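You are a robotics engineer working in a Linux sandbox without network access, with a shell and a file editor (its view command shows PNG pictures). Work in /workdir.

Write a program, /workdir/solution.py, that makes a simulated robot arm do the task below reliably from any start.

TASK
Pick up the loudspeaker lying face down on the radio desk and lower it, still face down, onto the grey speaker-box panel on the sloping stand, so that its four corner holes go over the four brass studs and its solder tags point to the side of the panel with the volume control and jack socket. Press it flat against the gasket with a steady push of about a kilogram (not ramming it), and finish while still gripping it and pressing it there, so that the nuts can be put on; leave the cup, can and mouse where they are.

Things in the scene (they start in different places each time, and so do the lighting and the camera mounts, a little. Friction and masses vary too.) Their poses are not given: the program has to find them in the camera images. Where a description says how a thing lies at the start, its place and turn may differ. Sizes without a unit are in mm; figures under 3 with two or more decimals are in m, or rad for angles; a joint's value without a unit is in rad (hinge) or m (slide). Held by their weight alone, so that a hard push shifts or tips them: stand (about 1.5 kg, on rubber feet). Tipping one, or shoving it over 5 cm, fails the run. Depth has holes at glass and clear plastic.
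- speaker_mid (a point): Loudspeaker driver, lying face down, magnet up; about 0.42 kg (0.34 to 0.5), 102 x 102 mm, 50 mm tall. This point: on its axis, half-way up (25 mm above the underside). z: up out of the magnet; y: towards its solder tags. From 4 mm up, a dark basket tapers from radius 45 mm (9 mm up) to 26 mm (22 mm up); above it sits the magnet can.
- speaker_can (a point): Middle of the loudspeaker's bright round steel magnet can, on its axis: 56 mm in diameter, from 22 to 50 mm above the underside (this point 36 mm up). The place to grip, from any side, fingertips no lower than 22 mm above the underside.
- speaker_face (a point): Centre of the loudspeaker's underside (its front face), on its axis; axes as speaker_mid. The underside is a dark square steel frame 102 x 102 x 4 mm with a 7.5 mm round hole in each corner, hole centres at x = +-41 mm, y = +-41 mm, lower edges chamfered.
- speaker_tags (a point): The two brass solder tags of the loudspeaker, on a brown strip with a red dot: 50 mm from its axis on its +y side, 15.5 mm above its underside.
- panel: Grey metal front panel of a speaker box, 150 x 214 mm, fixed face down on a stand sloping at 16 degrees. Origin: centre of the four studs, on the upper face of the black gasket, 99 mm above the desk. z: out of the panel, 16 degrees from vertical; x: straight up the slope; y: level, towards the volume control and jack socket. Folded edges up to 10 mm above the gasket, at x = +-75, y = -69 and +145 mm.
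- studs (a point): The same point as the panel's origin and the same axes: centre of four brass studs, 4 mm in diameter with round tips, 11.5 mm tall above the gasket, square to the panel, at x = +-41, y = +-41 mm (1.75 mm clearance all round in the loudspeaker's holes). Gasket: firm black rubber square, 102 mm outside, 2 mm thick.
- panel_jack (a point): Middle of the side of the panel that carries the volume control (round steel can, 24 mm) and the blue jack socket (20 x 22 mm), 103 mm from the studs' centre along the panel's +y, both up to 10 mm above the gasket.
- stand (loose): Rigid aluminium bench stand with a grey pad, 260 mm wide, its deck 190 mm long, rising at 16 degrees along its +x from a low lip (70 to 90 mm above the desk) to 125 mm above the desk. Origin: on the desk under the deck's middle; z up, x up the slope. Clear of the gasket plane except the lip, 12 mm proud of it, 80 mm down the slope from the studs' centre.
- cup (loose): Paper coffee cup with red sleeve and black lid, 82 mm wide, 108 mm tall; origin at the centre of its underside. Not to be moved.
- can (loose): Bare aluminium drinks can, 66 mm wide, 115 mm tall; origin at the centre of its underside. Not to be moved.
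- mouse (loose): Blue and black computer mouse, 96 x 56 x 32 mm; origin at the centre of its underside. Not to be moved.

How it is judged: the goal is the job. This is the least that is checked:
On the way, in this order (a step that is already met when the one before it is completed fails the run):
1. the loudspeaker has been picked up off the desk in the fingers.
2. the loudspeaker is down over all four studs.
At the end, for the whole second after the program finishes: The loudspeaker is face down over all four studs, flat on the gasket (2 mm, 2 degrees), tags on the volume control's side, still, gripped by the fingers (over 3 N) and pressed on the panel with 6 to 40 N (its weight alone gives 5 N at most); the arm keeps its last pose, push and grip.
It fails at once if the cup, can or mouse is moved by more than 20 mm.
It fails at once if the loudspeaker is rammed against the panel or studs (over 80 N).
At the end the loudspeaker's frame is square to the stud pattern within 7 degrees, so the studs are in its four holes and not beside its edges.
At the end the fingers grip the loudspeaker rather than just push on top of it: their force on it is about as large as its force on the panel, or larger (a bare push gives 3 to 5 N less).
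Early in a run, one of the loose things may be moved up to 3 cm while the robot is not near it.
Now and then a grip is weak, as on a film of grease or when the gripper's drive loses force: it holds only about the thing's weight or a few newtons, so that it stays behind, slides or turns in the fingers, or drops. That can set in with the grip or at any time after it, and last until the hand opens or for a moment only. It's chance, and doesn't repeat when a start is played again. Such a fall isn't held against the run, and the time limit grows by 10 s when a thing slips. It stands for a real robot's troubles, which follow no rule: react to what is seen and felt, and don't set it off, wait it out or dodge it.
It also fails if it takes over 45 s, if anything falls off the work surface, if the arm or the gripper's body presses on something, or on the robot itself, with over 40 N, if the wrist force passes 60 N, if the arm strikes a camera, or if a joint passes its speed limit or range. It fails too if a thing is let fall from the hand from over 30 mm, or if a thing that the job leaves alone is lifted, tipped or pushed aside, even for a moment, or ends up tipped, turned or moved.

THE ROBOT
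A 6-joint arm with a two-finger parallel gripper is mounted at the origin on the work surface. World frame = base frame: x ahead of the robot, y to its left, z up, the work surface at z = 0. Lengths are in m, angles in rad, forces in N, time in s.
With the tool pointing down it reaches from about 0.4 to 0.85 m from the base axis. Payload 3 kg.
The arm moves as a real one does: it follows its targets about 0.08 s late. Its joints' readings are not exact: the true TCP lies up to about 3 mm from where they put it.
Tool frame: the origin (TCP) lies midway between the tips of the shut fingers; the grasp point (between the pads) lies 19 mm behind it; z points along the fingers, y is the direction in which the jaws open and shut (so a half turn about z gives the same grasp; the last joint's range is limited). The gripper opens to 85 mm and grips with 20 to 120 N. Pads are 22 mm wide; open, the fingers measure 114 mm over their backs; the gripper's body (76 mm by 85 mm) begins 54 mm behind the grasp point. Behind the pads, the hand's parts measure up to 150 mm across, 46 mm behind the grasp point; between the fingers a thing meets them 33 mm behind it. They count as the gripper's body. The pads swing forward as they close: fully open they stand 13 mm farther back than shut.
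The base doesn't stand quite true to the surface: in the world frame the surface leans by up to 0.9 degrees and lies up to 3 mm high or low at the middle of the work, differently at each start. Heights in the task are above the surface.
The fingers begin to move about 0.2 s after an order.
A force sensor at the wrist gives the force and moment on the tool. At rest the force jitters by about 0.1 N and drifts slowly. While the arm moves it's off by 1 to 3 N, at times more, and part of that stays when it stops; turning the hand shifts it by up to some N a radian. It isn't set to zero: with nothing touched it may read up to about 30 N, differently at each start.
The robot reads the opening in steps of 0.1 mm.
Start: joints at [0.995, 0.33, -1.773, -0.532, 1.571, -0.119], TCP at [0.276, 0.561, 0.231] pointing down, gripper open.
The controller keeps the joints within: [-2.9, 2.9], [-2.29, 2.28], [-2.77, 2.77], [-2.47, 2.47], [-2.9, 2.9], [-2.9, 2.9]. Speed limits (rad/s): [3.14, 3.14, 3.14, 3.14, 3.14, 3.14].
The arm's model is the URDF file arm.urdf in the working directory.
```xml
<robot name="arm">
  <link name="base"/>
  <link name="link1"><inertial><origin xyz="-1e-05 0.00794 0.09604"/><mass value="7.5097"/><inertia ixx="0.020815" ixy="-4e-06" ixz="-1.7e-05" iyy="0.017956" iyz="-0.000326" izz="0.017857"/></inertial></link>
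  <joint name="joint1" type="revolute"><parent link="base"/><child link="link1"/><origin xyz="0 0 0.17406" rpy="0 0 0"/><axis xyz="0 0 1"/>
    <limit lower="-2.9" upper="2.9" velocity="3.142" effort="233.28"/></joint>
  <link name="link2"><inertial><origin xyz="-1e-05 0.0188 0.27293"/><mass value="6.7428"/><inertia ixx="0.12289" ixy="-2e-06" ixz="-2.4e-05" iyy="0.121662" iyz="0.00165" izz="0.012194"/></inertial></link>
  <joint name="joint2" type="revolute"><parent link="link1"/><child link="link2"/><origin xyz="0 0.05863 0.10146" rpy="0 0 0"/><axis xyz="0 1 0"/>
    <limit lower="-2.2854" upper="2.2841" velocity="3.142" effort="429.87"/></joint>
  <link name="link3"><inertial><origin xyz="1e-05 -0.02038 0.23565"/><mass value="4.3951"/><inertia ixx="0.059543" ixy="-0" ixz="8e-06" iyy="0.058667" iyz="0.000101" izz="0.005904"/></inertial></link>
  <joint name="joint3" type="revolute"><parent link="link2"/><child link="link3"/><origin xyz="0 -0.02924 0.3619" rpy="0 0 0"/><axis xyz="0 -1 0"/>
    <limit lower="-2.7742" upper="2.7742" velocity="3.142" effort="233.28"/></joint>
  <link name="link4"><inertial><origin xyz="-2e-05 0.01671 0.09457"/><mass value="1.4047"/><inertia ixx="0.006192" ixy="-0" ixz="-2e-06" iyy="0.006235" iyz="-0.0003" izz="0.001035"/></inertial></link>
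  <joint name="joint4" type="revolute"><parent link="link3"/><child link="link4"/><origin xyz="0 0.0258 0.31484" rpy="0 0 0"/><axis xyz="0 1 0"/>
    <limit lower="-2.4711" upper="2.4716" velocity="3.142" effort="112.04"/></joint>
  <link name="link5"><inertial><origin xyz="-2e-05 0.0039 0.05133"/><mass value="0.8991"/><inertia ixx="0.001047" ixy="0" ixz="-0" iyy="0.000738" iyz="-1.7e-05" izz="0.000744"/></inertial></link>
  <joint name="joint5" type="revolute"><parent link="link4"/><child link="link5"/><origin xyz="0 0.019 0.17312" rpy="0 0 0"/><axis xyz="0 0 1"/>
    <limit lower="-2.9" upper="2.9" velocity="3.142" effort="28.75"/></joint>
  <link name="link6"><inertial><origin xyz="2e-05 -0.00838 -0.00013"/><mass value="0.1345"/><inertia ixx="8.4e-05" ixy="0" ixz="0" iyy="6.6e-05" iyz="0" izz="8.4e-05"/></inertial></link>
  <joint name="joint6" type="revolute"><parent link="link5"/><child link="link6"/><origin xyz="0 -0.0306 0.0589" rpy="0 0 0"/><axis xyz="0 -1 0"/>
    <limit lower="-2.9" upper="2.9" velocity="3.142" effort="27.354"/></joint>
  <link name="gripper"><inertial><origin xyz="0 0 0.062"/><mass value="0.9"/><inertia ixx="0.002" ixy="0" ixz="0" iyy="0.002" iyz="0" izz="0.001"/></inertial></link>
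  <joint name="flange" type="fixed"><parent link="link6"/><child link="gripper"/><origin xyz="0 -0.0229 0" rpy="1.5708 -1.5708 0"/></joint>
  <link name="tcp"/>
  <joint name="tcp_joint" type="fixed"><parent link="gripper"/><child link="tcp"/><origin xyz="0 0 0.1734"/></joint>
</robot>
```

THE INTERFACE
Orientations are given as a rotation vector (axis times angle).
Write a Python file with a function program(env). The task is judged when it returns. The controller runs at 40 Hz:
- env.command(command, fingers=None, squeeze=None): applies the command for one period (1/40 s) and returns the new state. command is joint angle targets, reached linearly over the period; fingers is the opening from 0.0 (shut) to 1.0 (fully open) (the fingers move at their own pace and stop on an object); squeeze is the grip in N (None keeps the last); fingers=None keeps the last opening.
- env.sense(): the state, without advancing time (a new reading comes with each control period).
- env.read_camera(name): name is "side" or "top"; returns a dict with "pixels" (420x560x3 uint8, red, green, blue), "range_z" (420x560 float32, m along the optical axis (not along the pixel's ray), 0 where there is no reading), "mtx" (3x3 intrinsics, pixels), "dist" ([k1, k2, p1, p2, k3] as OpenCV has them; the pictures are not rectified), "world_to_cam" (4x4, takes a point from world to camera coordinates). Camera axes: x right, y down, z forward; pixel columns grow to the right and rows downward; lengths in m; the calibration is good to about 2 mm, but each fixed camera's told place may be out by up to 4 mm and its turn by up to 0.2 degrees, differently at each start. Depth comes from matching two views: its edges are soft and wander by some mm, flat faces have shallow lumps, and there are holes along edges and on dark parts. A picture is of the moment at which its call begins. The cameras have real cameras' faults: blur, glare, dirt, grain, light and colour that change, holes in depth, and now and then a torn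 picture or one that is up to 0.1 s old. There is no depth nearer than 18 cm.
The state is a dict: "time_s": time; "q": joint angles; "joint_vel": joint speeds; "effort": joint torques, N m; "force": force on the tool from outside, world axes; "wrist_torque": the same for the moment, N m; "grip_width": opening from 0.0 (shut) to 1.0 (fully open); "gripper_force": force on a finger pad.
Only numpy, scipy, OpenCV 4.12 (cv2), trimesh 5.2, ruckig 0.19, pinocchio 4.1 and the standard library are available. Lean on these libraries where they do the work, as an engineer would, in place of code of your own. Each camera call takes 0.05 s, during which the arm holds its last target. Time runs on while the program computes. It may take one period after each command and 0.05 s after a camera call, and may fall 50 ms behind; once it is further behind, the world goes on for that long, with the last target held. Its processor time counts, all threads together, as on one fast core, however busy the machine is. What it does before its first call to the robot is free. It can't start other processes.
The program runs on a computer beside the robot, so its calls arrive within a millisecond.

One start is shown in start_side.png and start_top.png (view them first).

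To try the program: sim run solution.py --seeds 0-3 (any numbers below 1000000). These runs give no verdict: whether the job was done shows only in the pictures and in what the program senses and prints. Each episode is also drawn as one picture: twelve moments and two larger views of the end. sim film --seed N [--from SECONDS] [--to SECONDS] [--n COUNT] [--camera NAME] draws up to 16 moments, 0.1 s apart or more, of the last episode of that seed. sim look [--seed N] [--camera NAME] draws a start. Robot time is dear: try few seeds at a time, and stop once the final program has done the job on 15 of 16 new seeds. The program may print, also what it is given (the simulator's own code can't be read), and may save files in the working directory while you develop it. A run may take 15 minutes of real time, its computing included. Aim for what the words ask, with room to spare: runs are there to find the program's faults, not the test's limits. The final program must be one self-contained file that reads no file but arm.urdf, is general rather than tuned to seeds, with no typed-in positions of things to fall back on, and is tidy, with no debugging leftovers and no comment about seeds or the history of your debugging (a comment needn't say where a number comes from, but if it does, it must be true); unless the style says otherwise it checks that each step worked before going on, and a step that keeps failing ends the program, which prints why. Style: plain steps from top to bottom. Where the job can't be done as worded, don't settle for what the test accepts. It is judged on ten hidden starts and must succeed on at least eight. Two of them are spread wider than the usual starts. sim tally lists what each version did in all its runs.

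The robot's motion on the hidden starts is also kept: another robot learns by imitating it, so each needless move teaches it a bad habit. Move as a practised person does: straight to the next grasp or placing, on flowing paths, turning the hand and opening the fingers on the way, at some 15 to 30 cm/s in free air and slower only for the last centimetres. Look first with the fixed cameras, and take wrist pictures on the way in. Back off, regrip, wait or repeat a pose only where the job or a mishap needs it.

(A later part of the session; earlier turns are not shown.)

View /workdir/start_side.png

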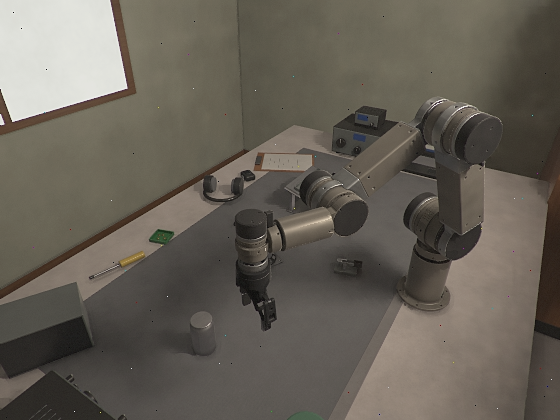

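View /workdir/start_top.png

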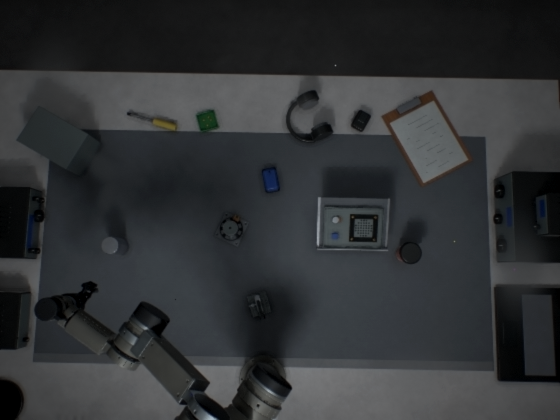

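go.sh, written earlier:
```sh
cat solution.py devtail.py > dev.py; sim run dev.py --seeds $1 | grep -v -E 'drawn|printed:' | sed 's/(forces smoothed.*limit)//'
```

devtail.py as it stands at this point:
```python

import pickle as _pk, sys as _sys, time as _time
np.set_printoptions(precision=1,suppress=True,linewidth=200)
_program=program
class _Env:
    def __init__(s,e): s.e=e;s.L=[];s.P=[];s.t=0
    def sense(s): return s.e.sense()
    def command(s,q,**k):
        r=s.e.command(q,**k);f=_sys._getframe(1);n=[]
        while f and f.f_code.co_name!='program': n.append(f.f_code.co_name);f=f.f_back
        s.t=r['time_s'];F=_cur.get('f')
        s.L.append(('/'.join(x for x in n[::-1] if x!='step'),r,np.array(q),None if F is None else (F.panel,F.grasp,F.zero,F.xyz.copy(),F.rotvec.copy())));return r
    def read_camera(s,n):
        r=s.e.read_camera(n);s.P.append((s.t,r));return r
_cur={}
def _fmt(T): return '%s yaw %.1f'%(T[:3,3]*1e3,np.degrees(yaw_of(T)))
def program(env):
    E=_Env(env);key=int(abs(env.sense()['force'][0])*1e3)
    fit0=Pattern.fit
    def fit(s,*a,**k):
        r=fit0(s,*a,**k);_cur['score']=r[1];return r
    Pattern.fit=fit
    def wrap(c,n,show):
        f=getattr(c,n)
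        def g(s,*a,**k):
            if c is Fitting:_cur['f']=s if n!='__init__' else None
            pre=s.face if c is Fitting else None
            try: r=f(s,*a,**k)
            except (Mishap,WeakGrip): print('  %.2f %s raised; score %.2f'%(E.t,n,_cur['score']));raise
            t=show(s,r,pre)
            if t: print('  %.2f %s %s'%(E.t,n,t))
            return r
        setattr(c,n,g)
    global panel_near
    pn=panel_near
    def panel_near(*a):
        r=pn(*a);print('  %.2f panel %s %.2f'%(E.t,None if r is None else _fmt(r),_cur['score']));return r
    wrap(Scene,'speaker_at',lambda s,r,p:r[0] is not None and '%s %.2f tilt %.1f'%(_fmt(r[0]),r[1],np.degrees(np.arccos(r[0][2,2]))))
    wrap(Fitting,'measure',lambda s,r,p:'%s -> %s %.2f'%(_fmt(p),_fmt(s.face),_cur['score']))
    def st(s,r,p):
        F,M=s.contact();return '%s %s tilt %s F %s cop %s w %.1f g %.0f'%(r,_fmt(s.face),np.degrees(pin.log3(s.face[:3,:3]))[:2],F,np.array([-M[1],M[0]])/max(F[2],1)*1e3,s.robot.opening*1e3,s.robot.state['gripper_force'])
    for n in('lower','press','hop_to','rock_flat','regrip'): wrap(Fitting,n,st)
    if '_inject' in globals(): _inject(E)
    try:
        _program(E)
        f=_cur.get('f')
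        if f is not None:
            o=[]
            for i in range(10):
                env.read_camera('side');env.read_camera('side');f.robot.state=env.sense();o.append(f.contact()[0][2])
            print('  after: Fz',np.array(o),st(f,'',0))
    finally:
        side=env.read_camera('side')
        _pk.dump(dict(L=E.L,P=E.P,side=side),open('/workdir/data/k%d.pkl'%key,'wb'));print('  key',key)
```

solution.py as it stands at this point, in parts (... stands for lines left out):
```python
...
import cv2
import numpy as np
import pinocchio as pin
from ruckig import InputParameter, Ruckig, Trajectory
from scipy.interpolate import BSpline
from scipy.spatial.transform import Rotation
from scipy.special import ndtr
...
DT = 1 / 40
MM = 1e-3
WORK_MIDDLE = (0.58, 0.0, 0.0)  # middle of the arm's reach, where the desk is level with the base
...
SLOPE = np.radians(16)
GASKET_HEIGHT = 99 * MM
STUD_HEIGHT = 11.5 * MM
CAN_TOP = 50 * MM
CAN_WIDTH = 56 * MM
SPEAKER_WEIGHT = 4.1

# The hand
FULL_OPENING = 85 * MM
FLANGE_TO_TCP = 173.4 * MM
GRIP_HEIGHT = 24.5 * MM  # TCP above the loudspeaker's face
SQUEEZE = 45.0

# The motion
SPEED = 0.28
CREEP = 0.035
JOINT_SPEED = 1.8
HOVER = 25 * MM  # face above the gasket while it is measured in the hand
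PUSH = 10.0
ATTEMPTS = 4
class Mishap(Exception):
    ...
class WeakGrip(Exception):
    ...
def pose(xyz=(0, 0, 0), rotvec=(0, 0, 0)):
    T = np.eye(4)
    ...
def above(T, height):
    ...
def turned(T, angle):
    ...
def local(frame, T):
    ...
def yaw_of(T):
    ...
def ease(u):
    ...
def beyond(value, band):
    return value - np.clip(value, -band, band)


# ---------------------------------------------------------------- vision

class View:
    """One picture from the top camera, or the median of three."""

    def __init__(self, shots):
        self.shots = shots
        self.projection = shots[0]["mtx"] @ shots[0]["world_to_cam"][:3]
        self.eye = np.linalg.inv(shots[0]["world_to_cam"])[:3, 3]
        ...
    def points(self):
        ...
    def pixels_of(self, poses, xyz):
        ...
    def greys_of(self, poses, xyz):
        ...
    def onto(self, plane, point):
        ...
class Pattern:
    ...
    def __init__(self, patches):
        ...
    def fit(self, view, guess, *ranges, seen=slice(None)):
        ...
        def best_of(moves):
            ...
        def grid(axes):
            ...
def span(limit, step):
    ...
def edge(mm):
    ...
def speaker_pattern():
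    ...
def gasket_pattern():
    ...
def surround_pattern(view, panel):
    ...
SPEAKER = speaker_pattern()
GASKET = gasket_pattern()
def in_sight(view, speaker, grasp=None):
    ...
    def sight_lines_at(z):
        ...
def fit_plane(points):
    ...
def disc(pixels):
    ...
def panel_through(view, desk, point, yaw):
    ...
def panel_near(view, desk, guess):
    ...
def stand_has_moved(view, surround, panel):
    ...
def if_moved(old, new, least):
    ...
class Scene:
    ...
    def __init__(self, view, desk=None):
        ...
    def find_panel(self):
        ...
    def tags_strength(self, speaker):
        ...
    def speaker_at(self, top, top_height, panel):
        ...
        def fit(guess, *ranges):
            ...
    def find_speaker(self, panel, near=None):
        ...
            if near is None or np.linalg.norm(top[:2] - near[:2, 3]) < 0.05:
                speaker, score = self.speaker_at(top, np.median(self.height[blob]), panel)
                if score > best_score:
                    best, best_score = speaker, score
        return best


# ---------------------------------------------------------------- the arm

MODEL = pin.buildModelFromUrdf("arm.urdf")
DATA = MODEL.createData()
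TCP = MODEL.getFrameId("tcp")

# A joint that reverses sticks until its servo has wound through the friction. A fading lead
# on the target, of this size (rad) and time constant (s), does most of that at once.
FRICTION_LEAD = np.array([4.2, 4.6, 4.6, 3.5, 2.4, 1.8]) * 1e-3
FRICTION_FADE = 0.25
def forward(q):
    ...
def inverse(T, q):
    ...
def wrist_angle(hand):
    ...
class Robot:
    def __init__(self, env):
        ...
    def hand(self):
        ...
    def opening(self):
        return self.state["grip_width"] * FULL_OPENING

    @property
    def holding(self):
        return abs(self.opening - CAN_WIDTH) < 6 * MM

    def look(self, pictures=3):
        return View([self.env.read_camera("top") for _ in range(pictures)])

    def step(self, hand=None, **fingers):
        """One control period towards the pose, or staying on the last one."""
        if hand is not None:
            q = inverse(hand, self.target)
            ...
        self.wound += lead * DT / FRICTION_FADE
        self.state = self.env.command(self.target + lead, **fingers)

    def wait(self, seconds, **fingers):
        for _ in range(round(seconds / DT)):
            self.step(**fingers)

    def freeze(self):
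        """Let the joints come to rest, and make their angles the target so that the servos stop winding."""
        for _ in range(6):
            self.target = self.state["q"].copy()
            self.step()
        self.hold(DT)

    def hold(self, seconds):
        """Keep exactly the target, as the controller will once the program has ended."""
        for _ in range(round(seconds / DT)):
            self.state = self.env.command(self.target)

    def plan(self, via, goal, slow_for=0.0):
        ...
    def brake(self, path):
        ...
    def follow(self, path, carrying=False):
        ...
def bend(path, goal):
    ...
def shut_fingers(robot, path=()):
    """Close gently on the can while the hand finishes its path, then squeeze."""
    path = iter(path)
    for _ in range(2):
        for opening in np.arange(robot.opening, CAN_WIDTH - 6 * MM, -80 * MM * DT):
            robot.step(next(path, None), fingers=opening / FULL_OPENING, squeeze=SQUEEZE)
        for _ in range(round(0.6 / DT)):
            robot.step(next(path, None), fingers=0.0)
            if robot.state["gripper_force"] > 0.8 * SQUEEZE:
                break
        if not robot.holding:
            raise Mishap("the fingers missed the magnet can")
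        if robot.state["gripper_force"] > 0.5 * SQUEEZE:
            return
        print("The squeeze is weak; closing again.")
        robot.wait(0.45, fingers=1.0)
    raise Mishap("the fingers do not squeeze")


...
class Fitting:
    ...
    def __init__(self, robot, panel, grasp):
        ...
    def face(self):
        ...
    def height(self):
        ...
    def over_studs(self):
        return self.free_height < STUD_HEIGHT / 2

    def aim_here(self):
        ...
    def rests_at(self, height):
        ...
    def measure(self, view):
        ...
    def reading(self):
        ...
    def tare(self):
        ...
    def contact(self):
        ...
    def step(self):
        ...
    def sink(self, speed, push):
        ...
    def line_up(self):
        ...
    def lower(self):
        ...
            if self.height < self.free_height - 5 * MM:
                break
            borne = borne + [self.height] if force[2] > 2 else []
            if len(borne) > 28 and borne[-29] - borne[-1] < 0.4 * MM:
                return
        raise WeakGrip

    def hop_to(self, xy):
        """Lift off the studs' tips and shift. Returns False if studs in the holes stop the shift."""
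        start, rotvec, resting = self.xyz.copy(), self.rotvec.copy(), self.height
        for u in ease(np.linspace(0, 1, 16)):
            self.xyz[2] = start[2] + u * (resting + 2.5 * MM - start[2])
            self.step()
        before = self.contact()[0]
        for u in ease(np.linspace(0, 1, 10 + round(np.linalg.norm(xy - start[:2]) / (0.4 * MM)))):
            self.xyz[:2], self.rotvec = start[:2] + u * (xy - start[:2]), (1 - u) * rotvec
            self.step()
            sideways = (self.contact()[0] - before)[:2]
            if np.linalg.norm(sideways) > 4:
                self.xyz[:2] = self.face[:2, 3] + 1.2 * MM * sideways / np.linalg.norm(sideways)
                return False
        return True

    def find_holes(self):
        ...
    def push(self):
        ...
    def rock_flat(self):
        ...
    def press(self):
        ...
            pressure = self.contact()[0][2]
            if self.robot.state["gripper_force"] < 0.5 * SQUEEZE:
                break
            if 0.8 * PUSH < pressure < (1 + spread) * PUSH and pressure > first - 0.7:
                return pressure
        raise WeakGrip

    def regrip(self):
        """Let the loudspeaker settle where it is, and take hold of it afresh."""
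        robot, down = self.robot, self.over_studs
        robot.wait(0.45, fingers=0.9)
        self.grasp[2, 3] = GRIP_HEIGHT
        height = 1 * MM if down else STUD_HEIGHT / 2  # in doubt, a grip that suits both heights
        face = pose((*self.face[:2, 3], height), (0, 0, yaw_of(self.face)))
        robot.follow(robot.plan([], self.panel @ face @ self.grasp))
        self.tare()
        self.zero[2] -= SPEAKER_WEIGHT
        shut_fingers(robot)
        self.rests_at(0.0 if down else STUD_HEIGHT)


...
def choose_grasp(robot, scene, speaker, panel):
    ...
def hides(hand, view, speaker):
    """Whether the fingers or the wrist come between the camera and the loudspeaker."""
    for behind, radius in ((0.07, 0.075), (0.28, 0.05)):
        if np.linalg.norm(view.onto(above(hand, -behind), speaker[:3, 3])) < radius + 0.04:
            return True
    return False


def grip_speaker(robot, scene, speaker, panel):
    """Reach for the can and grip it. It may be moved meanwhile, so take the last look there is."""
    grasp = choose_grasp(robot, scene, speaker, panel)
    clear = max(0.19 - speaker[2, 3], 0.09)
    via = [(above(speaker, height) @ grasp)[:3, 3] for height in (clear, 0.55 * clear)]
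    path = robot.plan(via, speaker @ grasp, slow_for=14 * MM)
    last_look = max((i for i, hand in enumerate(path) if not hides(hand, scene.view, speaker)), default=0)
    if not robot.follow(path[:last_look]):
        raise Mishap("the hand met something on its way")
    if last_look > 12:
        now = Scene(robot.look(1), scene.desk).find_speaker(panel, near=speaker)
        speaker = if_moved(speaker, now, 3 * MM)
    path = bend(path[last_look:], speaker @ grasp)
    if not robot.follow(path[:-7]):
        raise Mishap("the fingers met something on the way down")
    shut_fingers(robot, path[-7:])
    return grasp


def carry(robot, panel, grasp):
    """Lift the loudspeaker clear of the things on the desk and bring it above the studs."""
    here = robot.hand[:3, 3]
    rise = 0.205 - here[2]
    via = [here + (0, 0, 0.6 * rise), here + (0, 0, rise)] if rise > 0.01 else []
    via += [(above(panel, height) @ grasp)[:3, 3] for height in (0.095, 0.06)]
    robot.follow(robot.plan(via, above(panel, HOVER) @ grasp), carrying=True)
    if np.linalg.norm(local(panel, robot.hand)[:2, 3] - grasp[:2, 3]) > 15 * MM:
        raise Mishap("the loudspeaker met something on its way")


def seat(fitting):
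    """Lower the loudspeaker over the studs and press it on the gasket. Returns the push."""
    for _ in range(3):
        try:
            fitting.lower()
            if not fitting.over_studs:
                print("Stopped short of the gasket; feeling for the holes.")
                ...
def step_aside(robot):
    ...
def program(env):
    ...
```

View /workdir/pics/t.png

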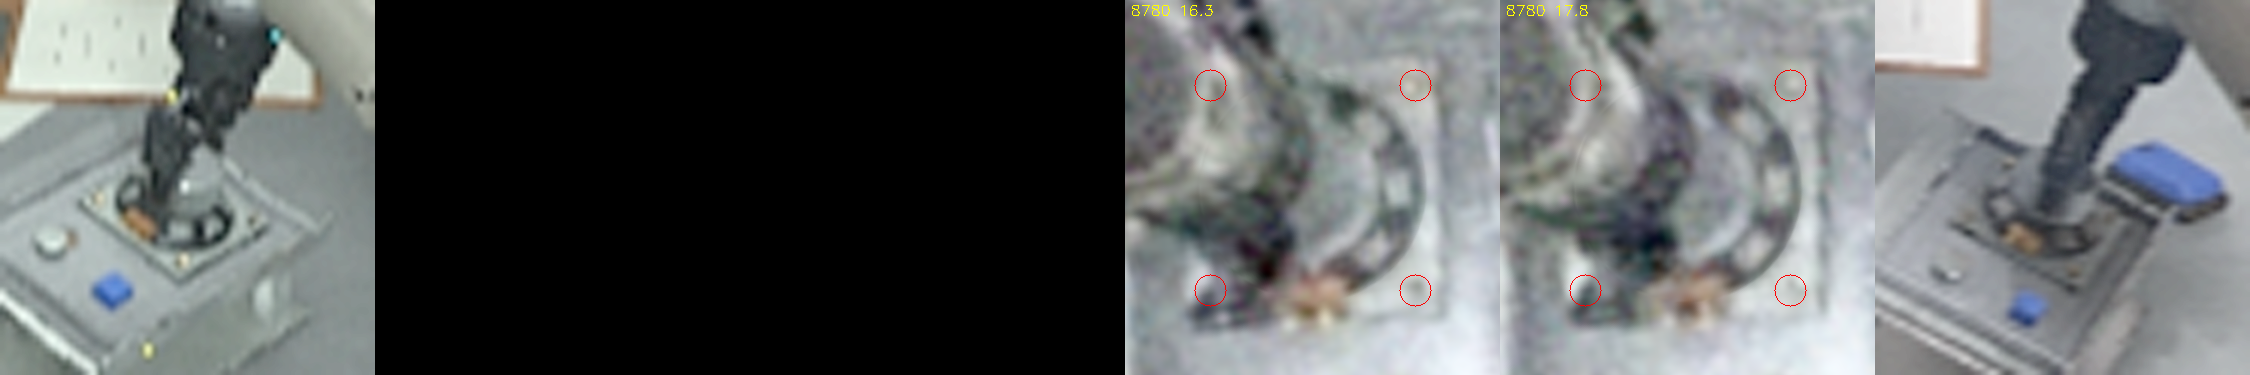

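```bash
cd /workdir; python - <<'E'
s=open('solution.py').read()
def rep(a,b):
    global s
    assert s.count(a)==1,(s.count(a),a);s=s.replace(a,b)
def cut(a,b,new):
    global s
    i=s.index(a);j=s.index(b,i);s=s[:i]+new+s[j:]
rep('"""One picture from the top camera, or the median of three."""','"""One picture, or the median of three."""')
rep('''    def look(self, pictures=3):
        return View([self.env.read_camera("top") for''','''    def look(self, pictures=3, camera="top"):
        return View([self.env.read_camera(camera) for''')
rep("return abs(self.opening - CAN_WIDTH) < 6 * MM","return SHUT + 2 * MM < self.opening < CAN_WIDTH + 4 * MM")
rep("SQUEEZE = 45.0\n","SQUEEZE = 45.0\nSHUT = CAN_WIDTH - 6 * MM  # shutting farther would only shoot an off-centre can out of the fingers\n")
rep("np.arange(robot.opening, CAN_WIDTH - 6 * MM, -80","np.arange(robot.opening, SHUT, -80")
rep("fingers=0.0)","fingers=SHUT / FULL_OPENING)")
cut("    def freeze(self)","    def hold(self","")
rep('''        """Keep exactly the target, as the controller will once the program has ended."""
''','''        """Stay where the joints are, with a fixed target, as the arm will once the program has ended."""
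        self.target = self.state["q"].copy()
''')
rep("return self.free_height < STUD_HEIGHT / 2","return self.free_height < STUD_HEIGHT - 4 * MM")
cut("    def hop_to","    def regrip",'''    def lift(self):
        """Come 3 mm off whatever bears the face."""
        clear = self.height + 3 * MM
        for _ in range(round(1.5 / DT)):
            self.xyz[2] = min(self.xyz[2] + 14 * MM * DT, clear + 1.5 * MM)
            self.step()
            if self.height > clear:
                return

    def shift_to(self, xy):
        """Move sideways. Returns False if studs in the holes stop it."""
        start, rotvec, before = self.xyz[:2].copy(), self.rotvec.copy(), self.contact()[0]
        for u in ease(np.linspace(0, 1.3, 12 + round(np.linalg.norm(xy - start) / (0.4 * MM)))):
            self.xyz[:2], self.rotvec = start + u * (xy - start), (1 - u) * rotvec
            self.step()
            sideways = (self.contact()[0] - before)[:2]
            if np.linalg.norm(sideways) > 3.5:
                self.xyz[:2] = self.face[:2, 3] + 1.2 * MM * sideways / np.linalg.norm(sideways)
                return False
        return True

    def find_holes(self):
        """The face has stopped short: it is on the studs' tips, or it is down but has slid in the
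        fingers. A sideways try tells which. Then try where the camera puts the holes, and round there."""
        self.rests_at(STUD_HEIGHT)
        self.measure(self.robot.look())
        here = self.face[:2, 3]
        self.lift()
        if not self.shift_to(here - 5.5 * MM * here / np.linalg.norm(here)):
            self.lower()
            self.rests_at(0.0)
            self.measure(self.robot.look())
            if np.linalg.norm(self.face[:2, 3]) > 6 * MM:
                raise Mishap("the loudspeaker has caught beside the studs")
            return
        ring = [4.5 * MM * np.array([np.cos(a), np.sin(a)]) for a in np.arange(6) * np.pi / 3]
        for xy in [np.zeros(2), *ring]:
            self.shift_to(xy)
            self.lower()
            if self.over_studs:
                return
            self.lift()
        raise Mishap("the holes did not find the studs")

    def press(self):
        """Ease on until the push is reached, stop, and see that it holds and that the face lies flat."""
        for _ in range(3):
            for _ in range(round(3 / DT)):
                if self.contact()[0][2] > 0.85 * PUSH:
                    break
                if self.height < self.free_height - 3 * MM:
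                    raise WeakGrip
                self.sink(4 * MM, 1.2 * PUSH)
            self.robot.hold(0.15)
            first = self.contact()[0][2]
            self.robot.hold(0.2)
            self.aim_here()
            force, moment = self.contact()

            # The pads keep the can upright, except that it can swivel about the line between them.
            swivelled = abs(moment @ self.grasp[:3, 1]) > 40 * MM * force[2]
            if self.robot.state["gripper_force"] < 0.5 * SQUEEZE or force[2] > 2.2 * PUSH:
                break
            if force[2] > max(0.85 * PUSH, first - 0.7):
                if swivelled:
                    break
                return force[2]
        raise WeakGrip

''')
rep('''        self.grasp[2, 3] = GRIP_HEIGHT
''','''        self.grasp = pose((0, 0, GRIP_HEIGHT - self.grasp[2, 3])) @ self.grasp
''')
rep('''# ---------------------------------------------------------------- the arm
''','''def speaker_from_side(view, speaker):
    """The loudspeaker's place by its can's top in the side camera's depth, good to a centimetre, or None."""
    points = (view.points().reshape(-1, 3) - speaker[:3, 3].astype(np.float32)) @ speaker[:3, :3].astype(np.float32)
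    points = points[np.hypot(points[:, 0], points[:, 1]) < 0.13]
    ground = points[(np.hypot(points[:, 0], points[:, 1]) > 0.08) & (abs(points[:, 2]) < 0.015)]
    if len(ground) < 100:
        return None
    ray = np.linalg.solve(speaker, [*view.eye, 1])[:3]
    points = points - ray * np.median(ground[:, 2]) / ray[2]
    top, centre = points[abs(points[:, 2] - CAN_TOP) < 8 * MM, :2], np.zeros(2)
    for radius in (0.06, 0.04, 0.035, 0.035):
        near = top[np.linalg.norm(top - centre, axis=1) < radius]
        if len(near) < 30:
            return None
        centre = near.mean(0)
    return speaker @ pose((*centre, 0))


# ---------------------------------------------------------------- the arm
''')
cut("def grip_speaker","def carry",'''def grip_speaker(robot, scene, speaker, panel):
    """Reach for the can and grip it, looking on the way in case it is moved."""
    def follow(path):
        if not robot.follow(path):
            raise Mishap("the hand met something on its way")

    grasp = choose_grasp(robot, scene, speaker, panel)
    clear = max(0.19 - speaker[2, 3], 0.09)
    via = [(above(speaker, height) @ grasp)[:3, 3] for height in (clear, 0.55 * clear)]
    path = robot.plan(via, speaker @ grasp, slow_for=14 * MM)

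    # The top camera's last clear sight of it.
    look = max((i for i, hand in enumerate(path) if not hides(hand, scene.view, speaker)), default=0)
    follow(path[:look])
    if look > 12:
        speaker = if_moved(speaker, Scene(robot.look(1), scene.desk).find_speaker(panel, near=speaker), 3 * MM)
    path = bend(path[look:], speaker @ grasp)

    # The side camera's, from under the fingers.
    look = sum(local(speaker, hand)[2, 3] > 0.064 for hand in path)
    follow(path[:look])
    path = path[look:]
    now = if_moved(speaker, speaker_from_side(robot.look(1, "side"), speaker), 14 * MM)
    if now is not speaker:
        path = robot.plan([(above(now, 0.04) @ grasp)[:3, 3]] * 2, now @ grasp, slow_for=14 * MM)

    follow(path[:-7])
    shut_fingers(robot, path[-7:])
    return grasp


''')
open('solution.py','w').write(s)
t=open('devtail.py').read()
t=t.replace("'hop_to','rock_flat'","'shift_to','lift'").replace("    wrap(Scene,'speaker_at'","""    global speaker_from_side
    sf=speaker_from_side
    def speaker_from_side(v,k):
        r=sf(v,k);e=v.eye[:2]-k[:2,3];e/=np.linalg.norm(e);_cur.setdefault('side',[]).append((v.shots[0],k))
        d=None if r is None else (r-k)[:2,3]*1e3
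        print('  %.2f side'%E.t,d,'' if d is None else 'along %.1f'%(d@e));return r
    wrap(Scene,'speaker_at'""").replace("side=side)","side=side,sides=_cur.get('side'))")
open('devtail.py','w').write(t)
E
sh go.sh 0,1,2,9,12,14
```

```text
seed 0: ran (13.1 s, 0.1 s of it while the program computed)
  peaks : {'wrist_N': 12.31, 'joint_speed': 0.22}
      0.00 panel [500.4 210.9 100.8] yaw -13.8 0.98
      0.00 speaker_at [ 658.4 -129.1   -1.1] yaw -1.2 0.85 tilt 0.5
      2.77 speaker_at [ 658.4 -129.2   -1.1] yaw -1.0 0.83 tilt 0.5
      3.55 side [-1.8 24.7] along 21.7
      5.28 panel [500.5 210.7 100.8] yaw -13.8 0.97
      8.03 measure [-0.   0.7 25.3] yaw 0.1 -> [13.1  2.  25.3] yaw 0.6 0.91
      10.35 lower None [-0.1  0.1  1.4] yaw 0.0 tilt [ 0. -0.] F [ 0.9 -1.9  3.4] cop [-22.   47.6] w 54.4 g 49
      10.75 press 8.87584307712205 [0.  0.1 1.3] yaw 0.0 tilt [ 0. -0.] F [-4.5 -1.8  8.9] cop [ 1.3 31.3] w 54.4 g 49
    Done: the loudspeaker is held on the gasket with 8.9 N.
      after: Fz [8.8 8.9 8.9 8.8 8.8 8.8 8.9 8.9 8.9 8.9]  [0.  0.1 1.3] yaw 0.0 tilt [ 0. -0.] F [-4.3 -1.9  8.9] cop [-3.1 35.2] w 54.4 g 49
      key 8696
seed 1: ran (12.99 s, 0.14 s of it while the program computed)
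  peaks : {'wrist_N': 17.64, 'joint_speed': 0.45}
      0.00 panel [ 609.1 -175.8   98.1] yaw 13.0 0.98
      0.00 speaker_at [606.9 192.8   0.2] yaw -139.9 0.84 tilt 0.8
      1.89 speaker_at [606.9 192.9   0.2] yaw -139.9 0.83 tilt 0.8
      2.59 side [-10.3   5.8] along 10.9
      4.04 panel [ 609.1 -175.8   98.1] yaw 12.9 0.98
      7.69 measure [-0.2  0.1 25.1] yaw 0.0 -> [-0.5  9.7 25.1] yaw -1.6 0.78
      10.19 lower None [-0.1  0.6  1.7] yaw -0.4 tilt [-0.  0.] F [-2.1  1.9  4.3] cop [ 18.  -42.9] w 54.4 g 49
      10.64 press 11.560890654500684 [-0.1  0.6  1.4] yaw -0.4 tilt [-0.  0.] F [-5.   5.  11.6] cop [ 20.7 -37.5] w 54.4 g 50
    Done: the loudspeaker is held on the gasket with 11.6 N.
      after: Fz [11.6 11.5 11.7 11.5 11.5 11.4 11.5 11.6 11.6 11.5]  [-0.1  0.6  1.5] yaw -0.4 tilt [-0.  0.] F [-5.   5.1 11.5] cop [ 18.3 -39. ] w 54.4 g 50
      key 2549
seed 2: ran (13.22 s, 0.12 s of it while the program computed)
  peaks : {'wrist_N': 11.47, 'joint_speed': 0.49}
      0.00 panel [473.6  85.2  99.4] yaw -11.8 0.99
      0.00 speaker_at [ 604.8 -141.9   -1.4] yaw 157.6 0.75 tilt 0.7
      2.77 speaker_at [ 605.1 -141.8   -1.4] yaw 157.3 0.74 tilt 0.7
      3.54 side [-1.5  7.8] along 7.5
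      5.02 panel [483.2 112.2  99.7] yaw -11.7 0.98
      8.39 measure [ 1.4 -0.6 25.4] yaw -0.0 -> [11.2 -1.5 25.4] yaw -2.7 0.82
      10.49 lower None [ 0.1 -0.1  2.7] yaw -0.0 tilt [-0. -0.] F [-2.6 -1.7  6.5] cop [26.9 42.5] w 54.4 g 49
      10.87 press 9.7694808424495 [ 0.2 -0.   2.7] yaw -0.0 tilt [-0.  -0.1] F [-4.2 -3.5  9.8] cop [17.9 36.1] w 54.4 g 49
    Done: the loudspeaker is held on the gasket with 9.8 N.
      after: Fz [9.9 9.9 9.9 9.8 9.9 9.8 9.8 9.9 9.9 9.8]  [ 0.2 -0.   2.6] yaw -0.0 tilt [-0.  -0.1] F [-4.1 -3.4  9.8] cop [15.3 37.4] w 54.4 g 49
      key 648
seed 9: ran (19.52 s, 0.33 s of it while the program computed)
  peaks : {'wrist_N': 16.88, 'joint_speed': 0.2}
      0.00 panel [ 510.1 -244.8  101. ] yaw 7.8 0.98
      0.00 speaker_at [677.6 204.2  -2.1] yaw -145.6 0.83 tilt 0.6
      2.00 speaker_at [664.5 224.2  -2.1] yaw -145.1 0.72 tilt 0.6
      2.70 side [-13.6  20. ] along 24.0
    Mishap: the hand met something on its way.
      5.78 panel [ 510.  -244.9  101. ] yaw 7.8 0.98
      5.78 speaker_at [664.6 224.3  -2.1] yaw -145.5 0.74 tilt 0.6
      6.75 speaker_at [665.1 224.2  -2.1] yaw -145.6 0.68 tilt 0.6
      7.47 side [-15.   18.2] along 23.5
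    Mishap: the hand met something on its way.
      10.55 panel [ 510.1 -244.8  101. ] yaw 7.8 0.98
      10.55 speaker_at [665.4 224.1  -2.1] yaw -144.5 0.75 tilt 0.6
      11.56 speaker_at [665.6 223.9  -2.1] yaw -144.7 0.69 tilt 0.6
      12.26 side [-13.1  21.2] along 24.6
    Mishap: the hand met something on its way.
      15.33 panel [ 510.1 -244.8  101. ] yaw 7.8 0.98
      15.33 speaker_at [666.  224.   -2.1] yaw -144.3 0.75 tilt 0.6
      16.32 speaker_at [665.9 223.9  -2.1] yaw -144.3 0.77 tilt 0.6
      17.05 side [-15.9  19.9] along 25.4
    Mishap: the hand met something on its way.
    Giving up after 4 attempts.
      key 8780
seed 12: ran (17.69 s, 0.19 s of it while the program computed)
  peaks : {'wrist_N': 11.74, 'joint_speed': 0.45}
      0.00 panel [ 639.4 -216.3  100.8] yaw -9.0 0.98
      0.00 speaker_at [675.7 217.8  -0. ] yaw -162.6 0.85 tilt 0.7
      1.94 speaker_at [675.7 218.1  -0. ] yaw -162.4 0.78 tilt 0.7
      2.64 side [13.5 22.3] along 7.3
    Mishap: the hand met something on its way.
      5.77 panel [ 639.7 -216.4  100.8] yaw -9.2 0.98
      5.77 speaker_at [695.2 227.1   0.2] yaw -163.3 0.82 tilt 0.7
      6.77 speaker_at [695.2 227.2   0.2] yaw -163.3 0.80 tilt 0.7
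      7.47 side [-5.6  8.4] along 9.9
      8.94 panel [ 639.5 -216.2  100.8] yaw -8.9 0.97
      12.69 measure [-0.2 -0.1 25.2] yaw -0.1 -> [-0.3  1.2 25.2] yaw 0.6 0.95
      14.92 lower None [-0.1 -0.8  1.9] yaw -0.1 tilt [-0.  0.] F [-2.6 -0.9  4.4] cop [10.6 63.4] w 54.4 g 49
      15.34 press 11.381626006655372 [-0.  -0.8  1.8] yaw -0.1 tilt [-0. -0.] F [-5.  -1.2 11.4] cop [ 2.6 49.6] w 54.4 g 50
    Done: the loudspeaker is held on the gasket with 11.4 N.
      after: Fz [11.5 11.5 11.5 11.5 11.5 11.4 11.5 11.5 11.5 11.6]  [-0.  -0.8  1.8] yaw -0.1 tilt [-0. -0.] F [-5.  -1.1 11.6] cop [ 1.5 47.7] w 54.4 g 50
      key 6752
seed 14: ran (12.73 s, 0.08 s of it while the program computed)
  peaks : {'wrist_N': 10.21, 'joint_speed': 0.4}
      0.00 panel [ 516.9 -162.1   99.7] yaw 10.6 0.98
      0.00 speaker_at [677.7 118.1  -0.2] yaw 140.9 0.89 tilt 0.5
      2.21 speaker_at [677.4 118.   -0.2] yaw 140.5 0.74 tilt 0.5
      2.91 side [ 2.3 -0.6] along -1.9
      4.38 panel [ 502.6 -157.1   99.6] yaw 10.4 0.98
      7.38 measure [ 0.4 -0.1 25.3] yaw 0.0 -> [-7.3  1.9 25.3] yaw 0.3 0.94
      9.96 lower None [-0.2 -0.1  0.1] yaw 0.0 tilt [-0.  0.] F [-2.6 -0.3  3.8] cop [47.3 51.6] w 54.4 g 49
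      10.38 press 8.704499740131984 [-0.1 -0.2 -0.1] yaw 0.0 tilt [-0. -0.] F [-4.4  1.   8.7] cop [25.5 48.2] w 54.4 g 49
    Done: the loudspeaker is held on the gasket with 8.7 N.
      after: Fz [8.8 8.7 8.9 8.8 8.8 8.8 8.9 8.9 8.7 8.8]  [-0.1 -0.2 -0.1] yaw 0.0 tilt [-0.1 -0. ] F [-4.2  1.1  8.8] cop [23.5 45. ] w 54.4 g 49
      key 10846
6 run
```

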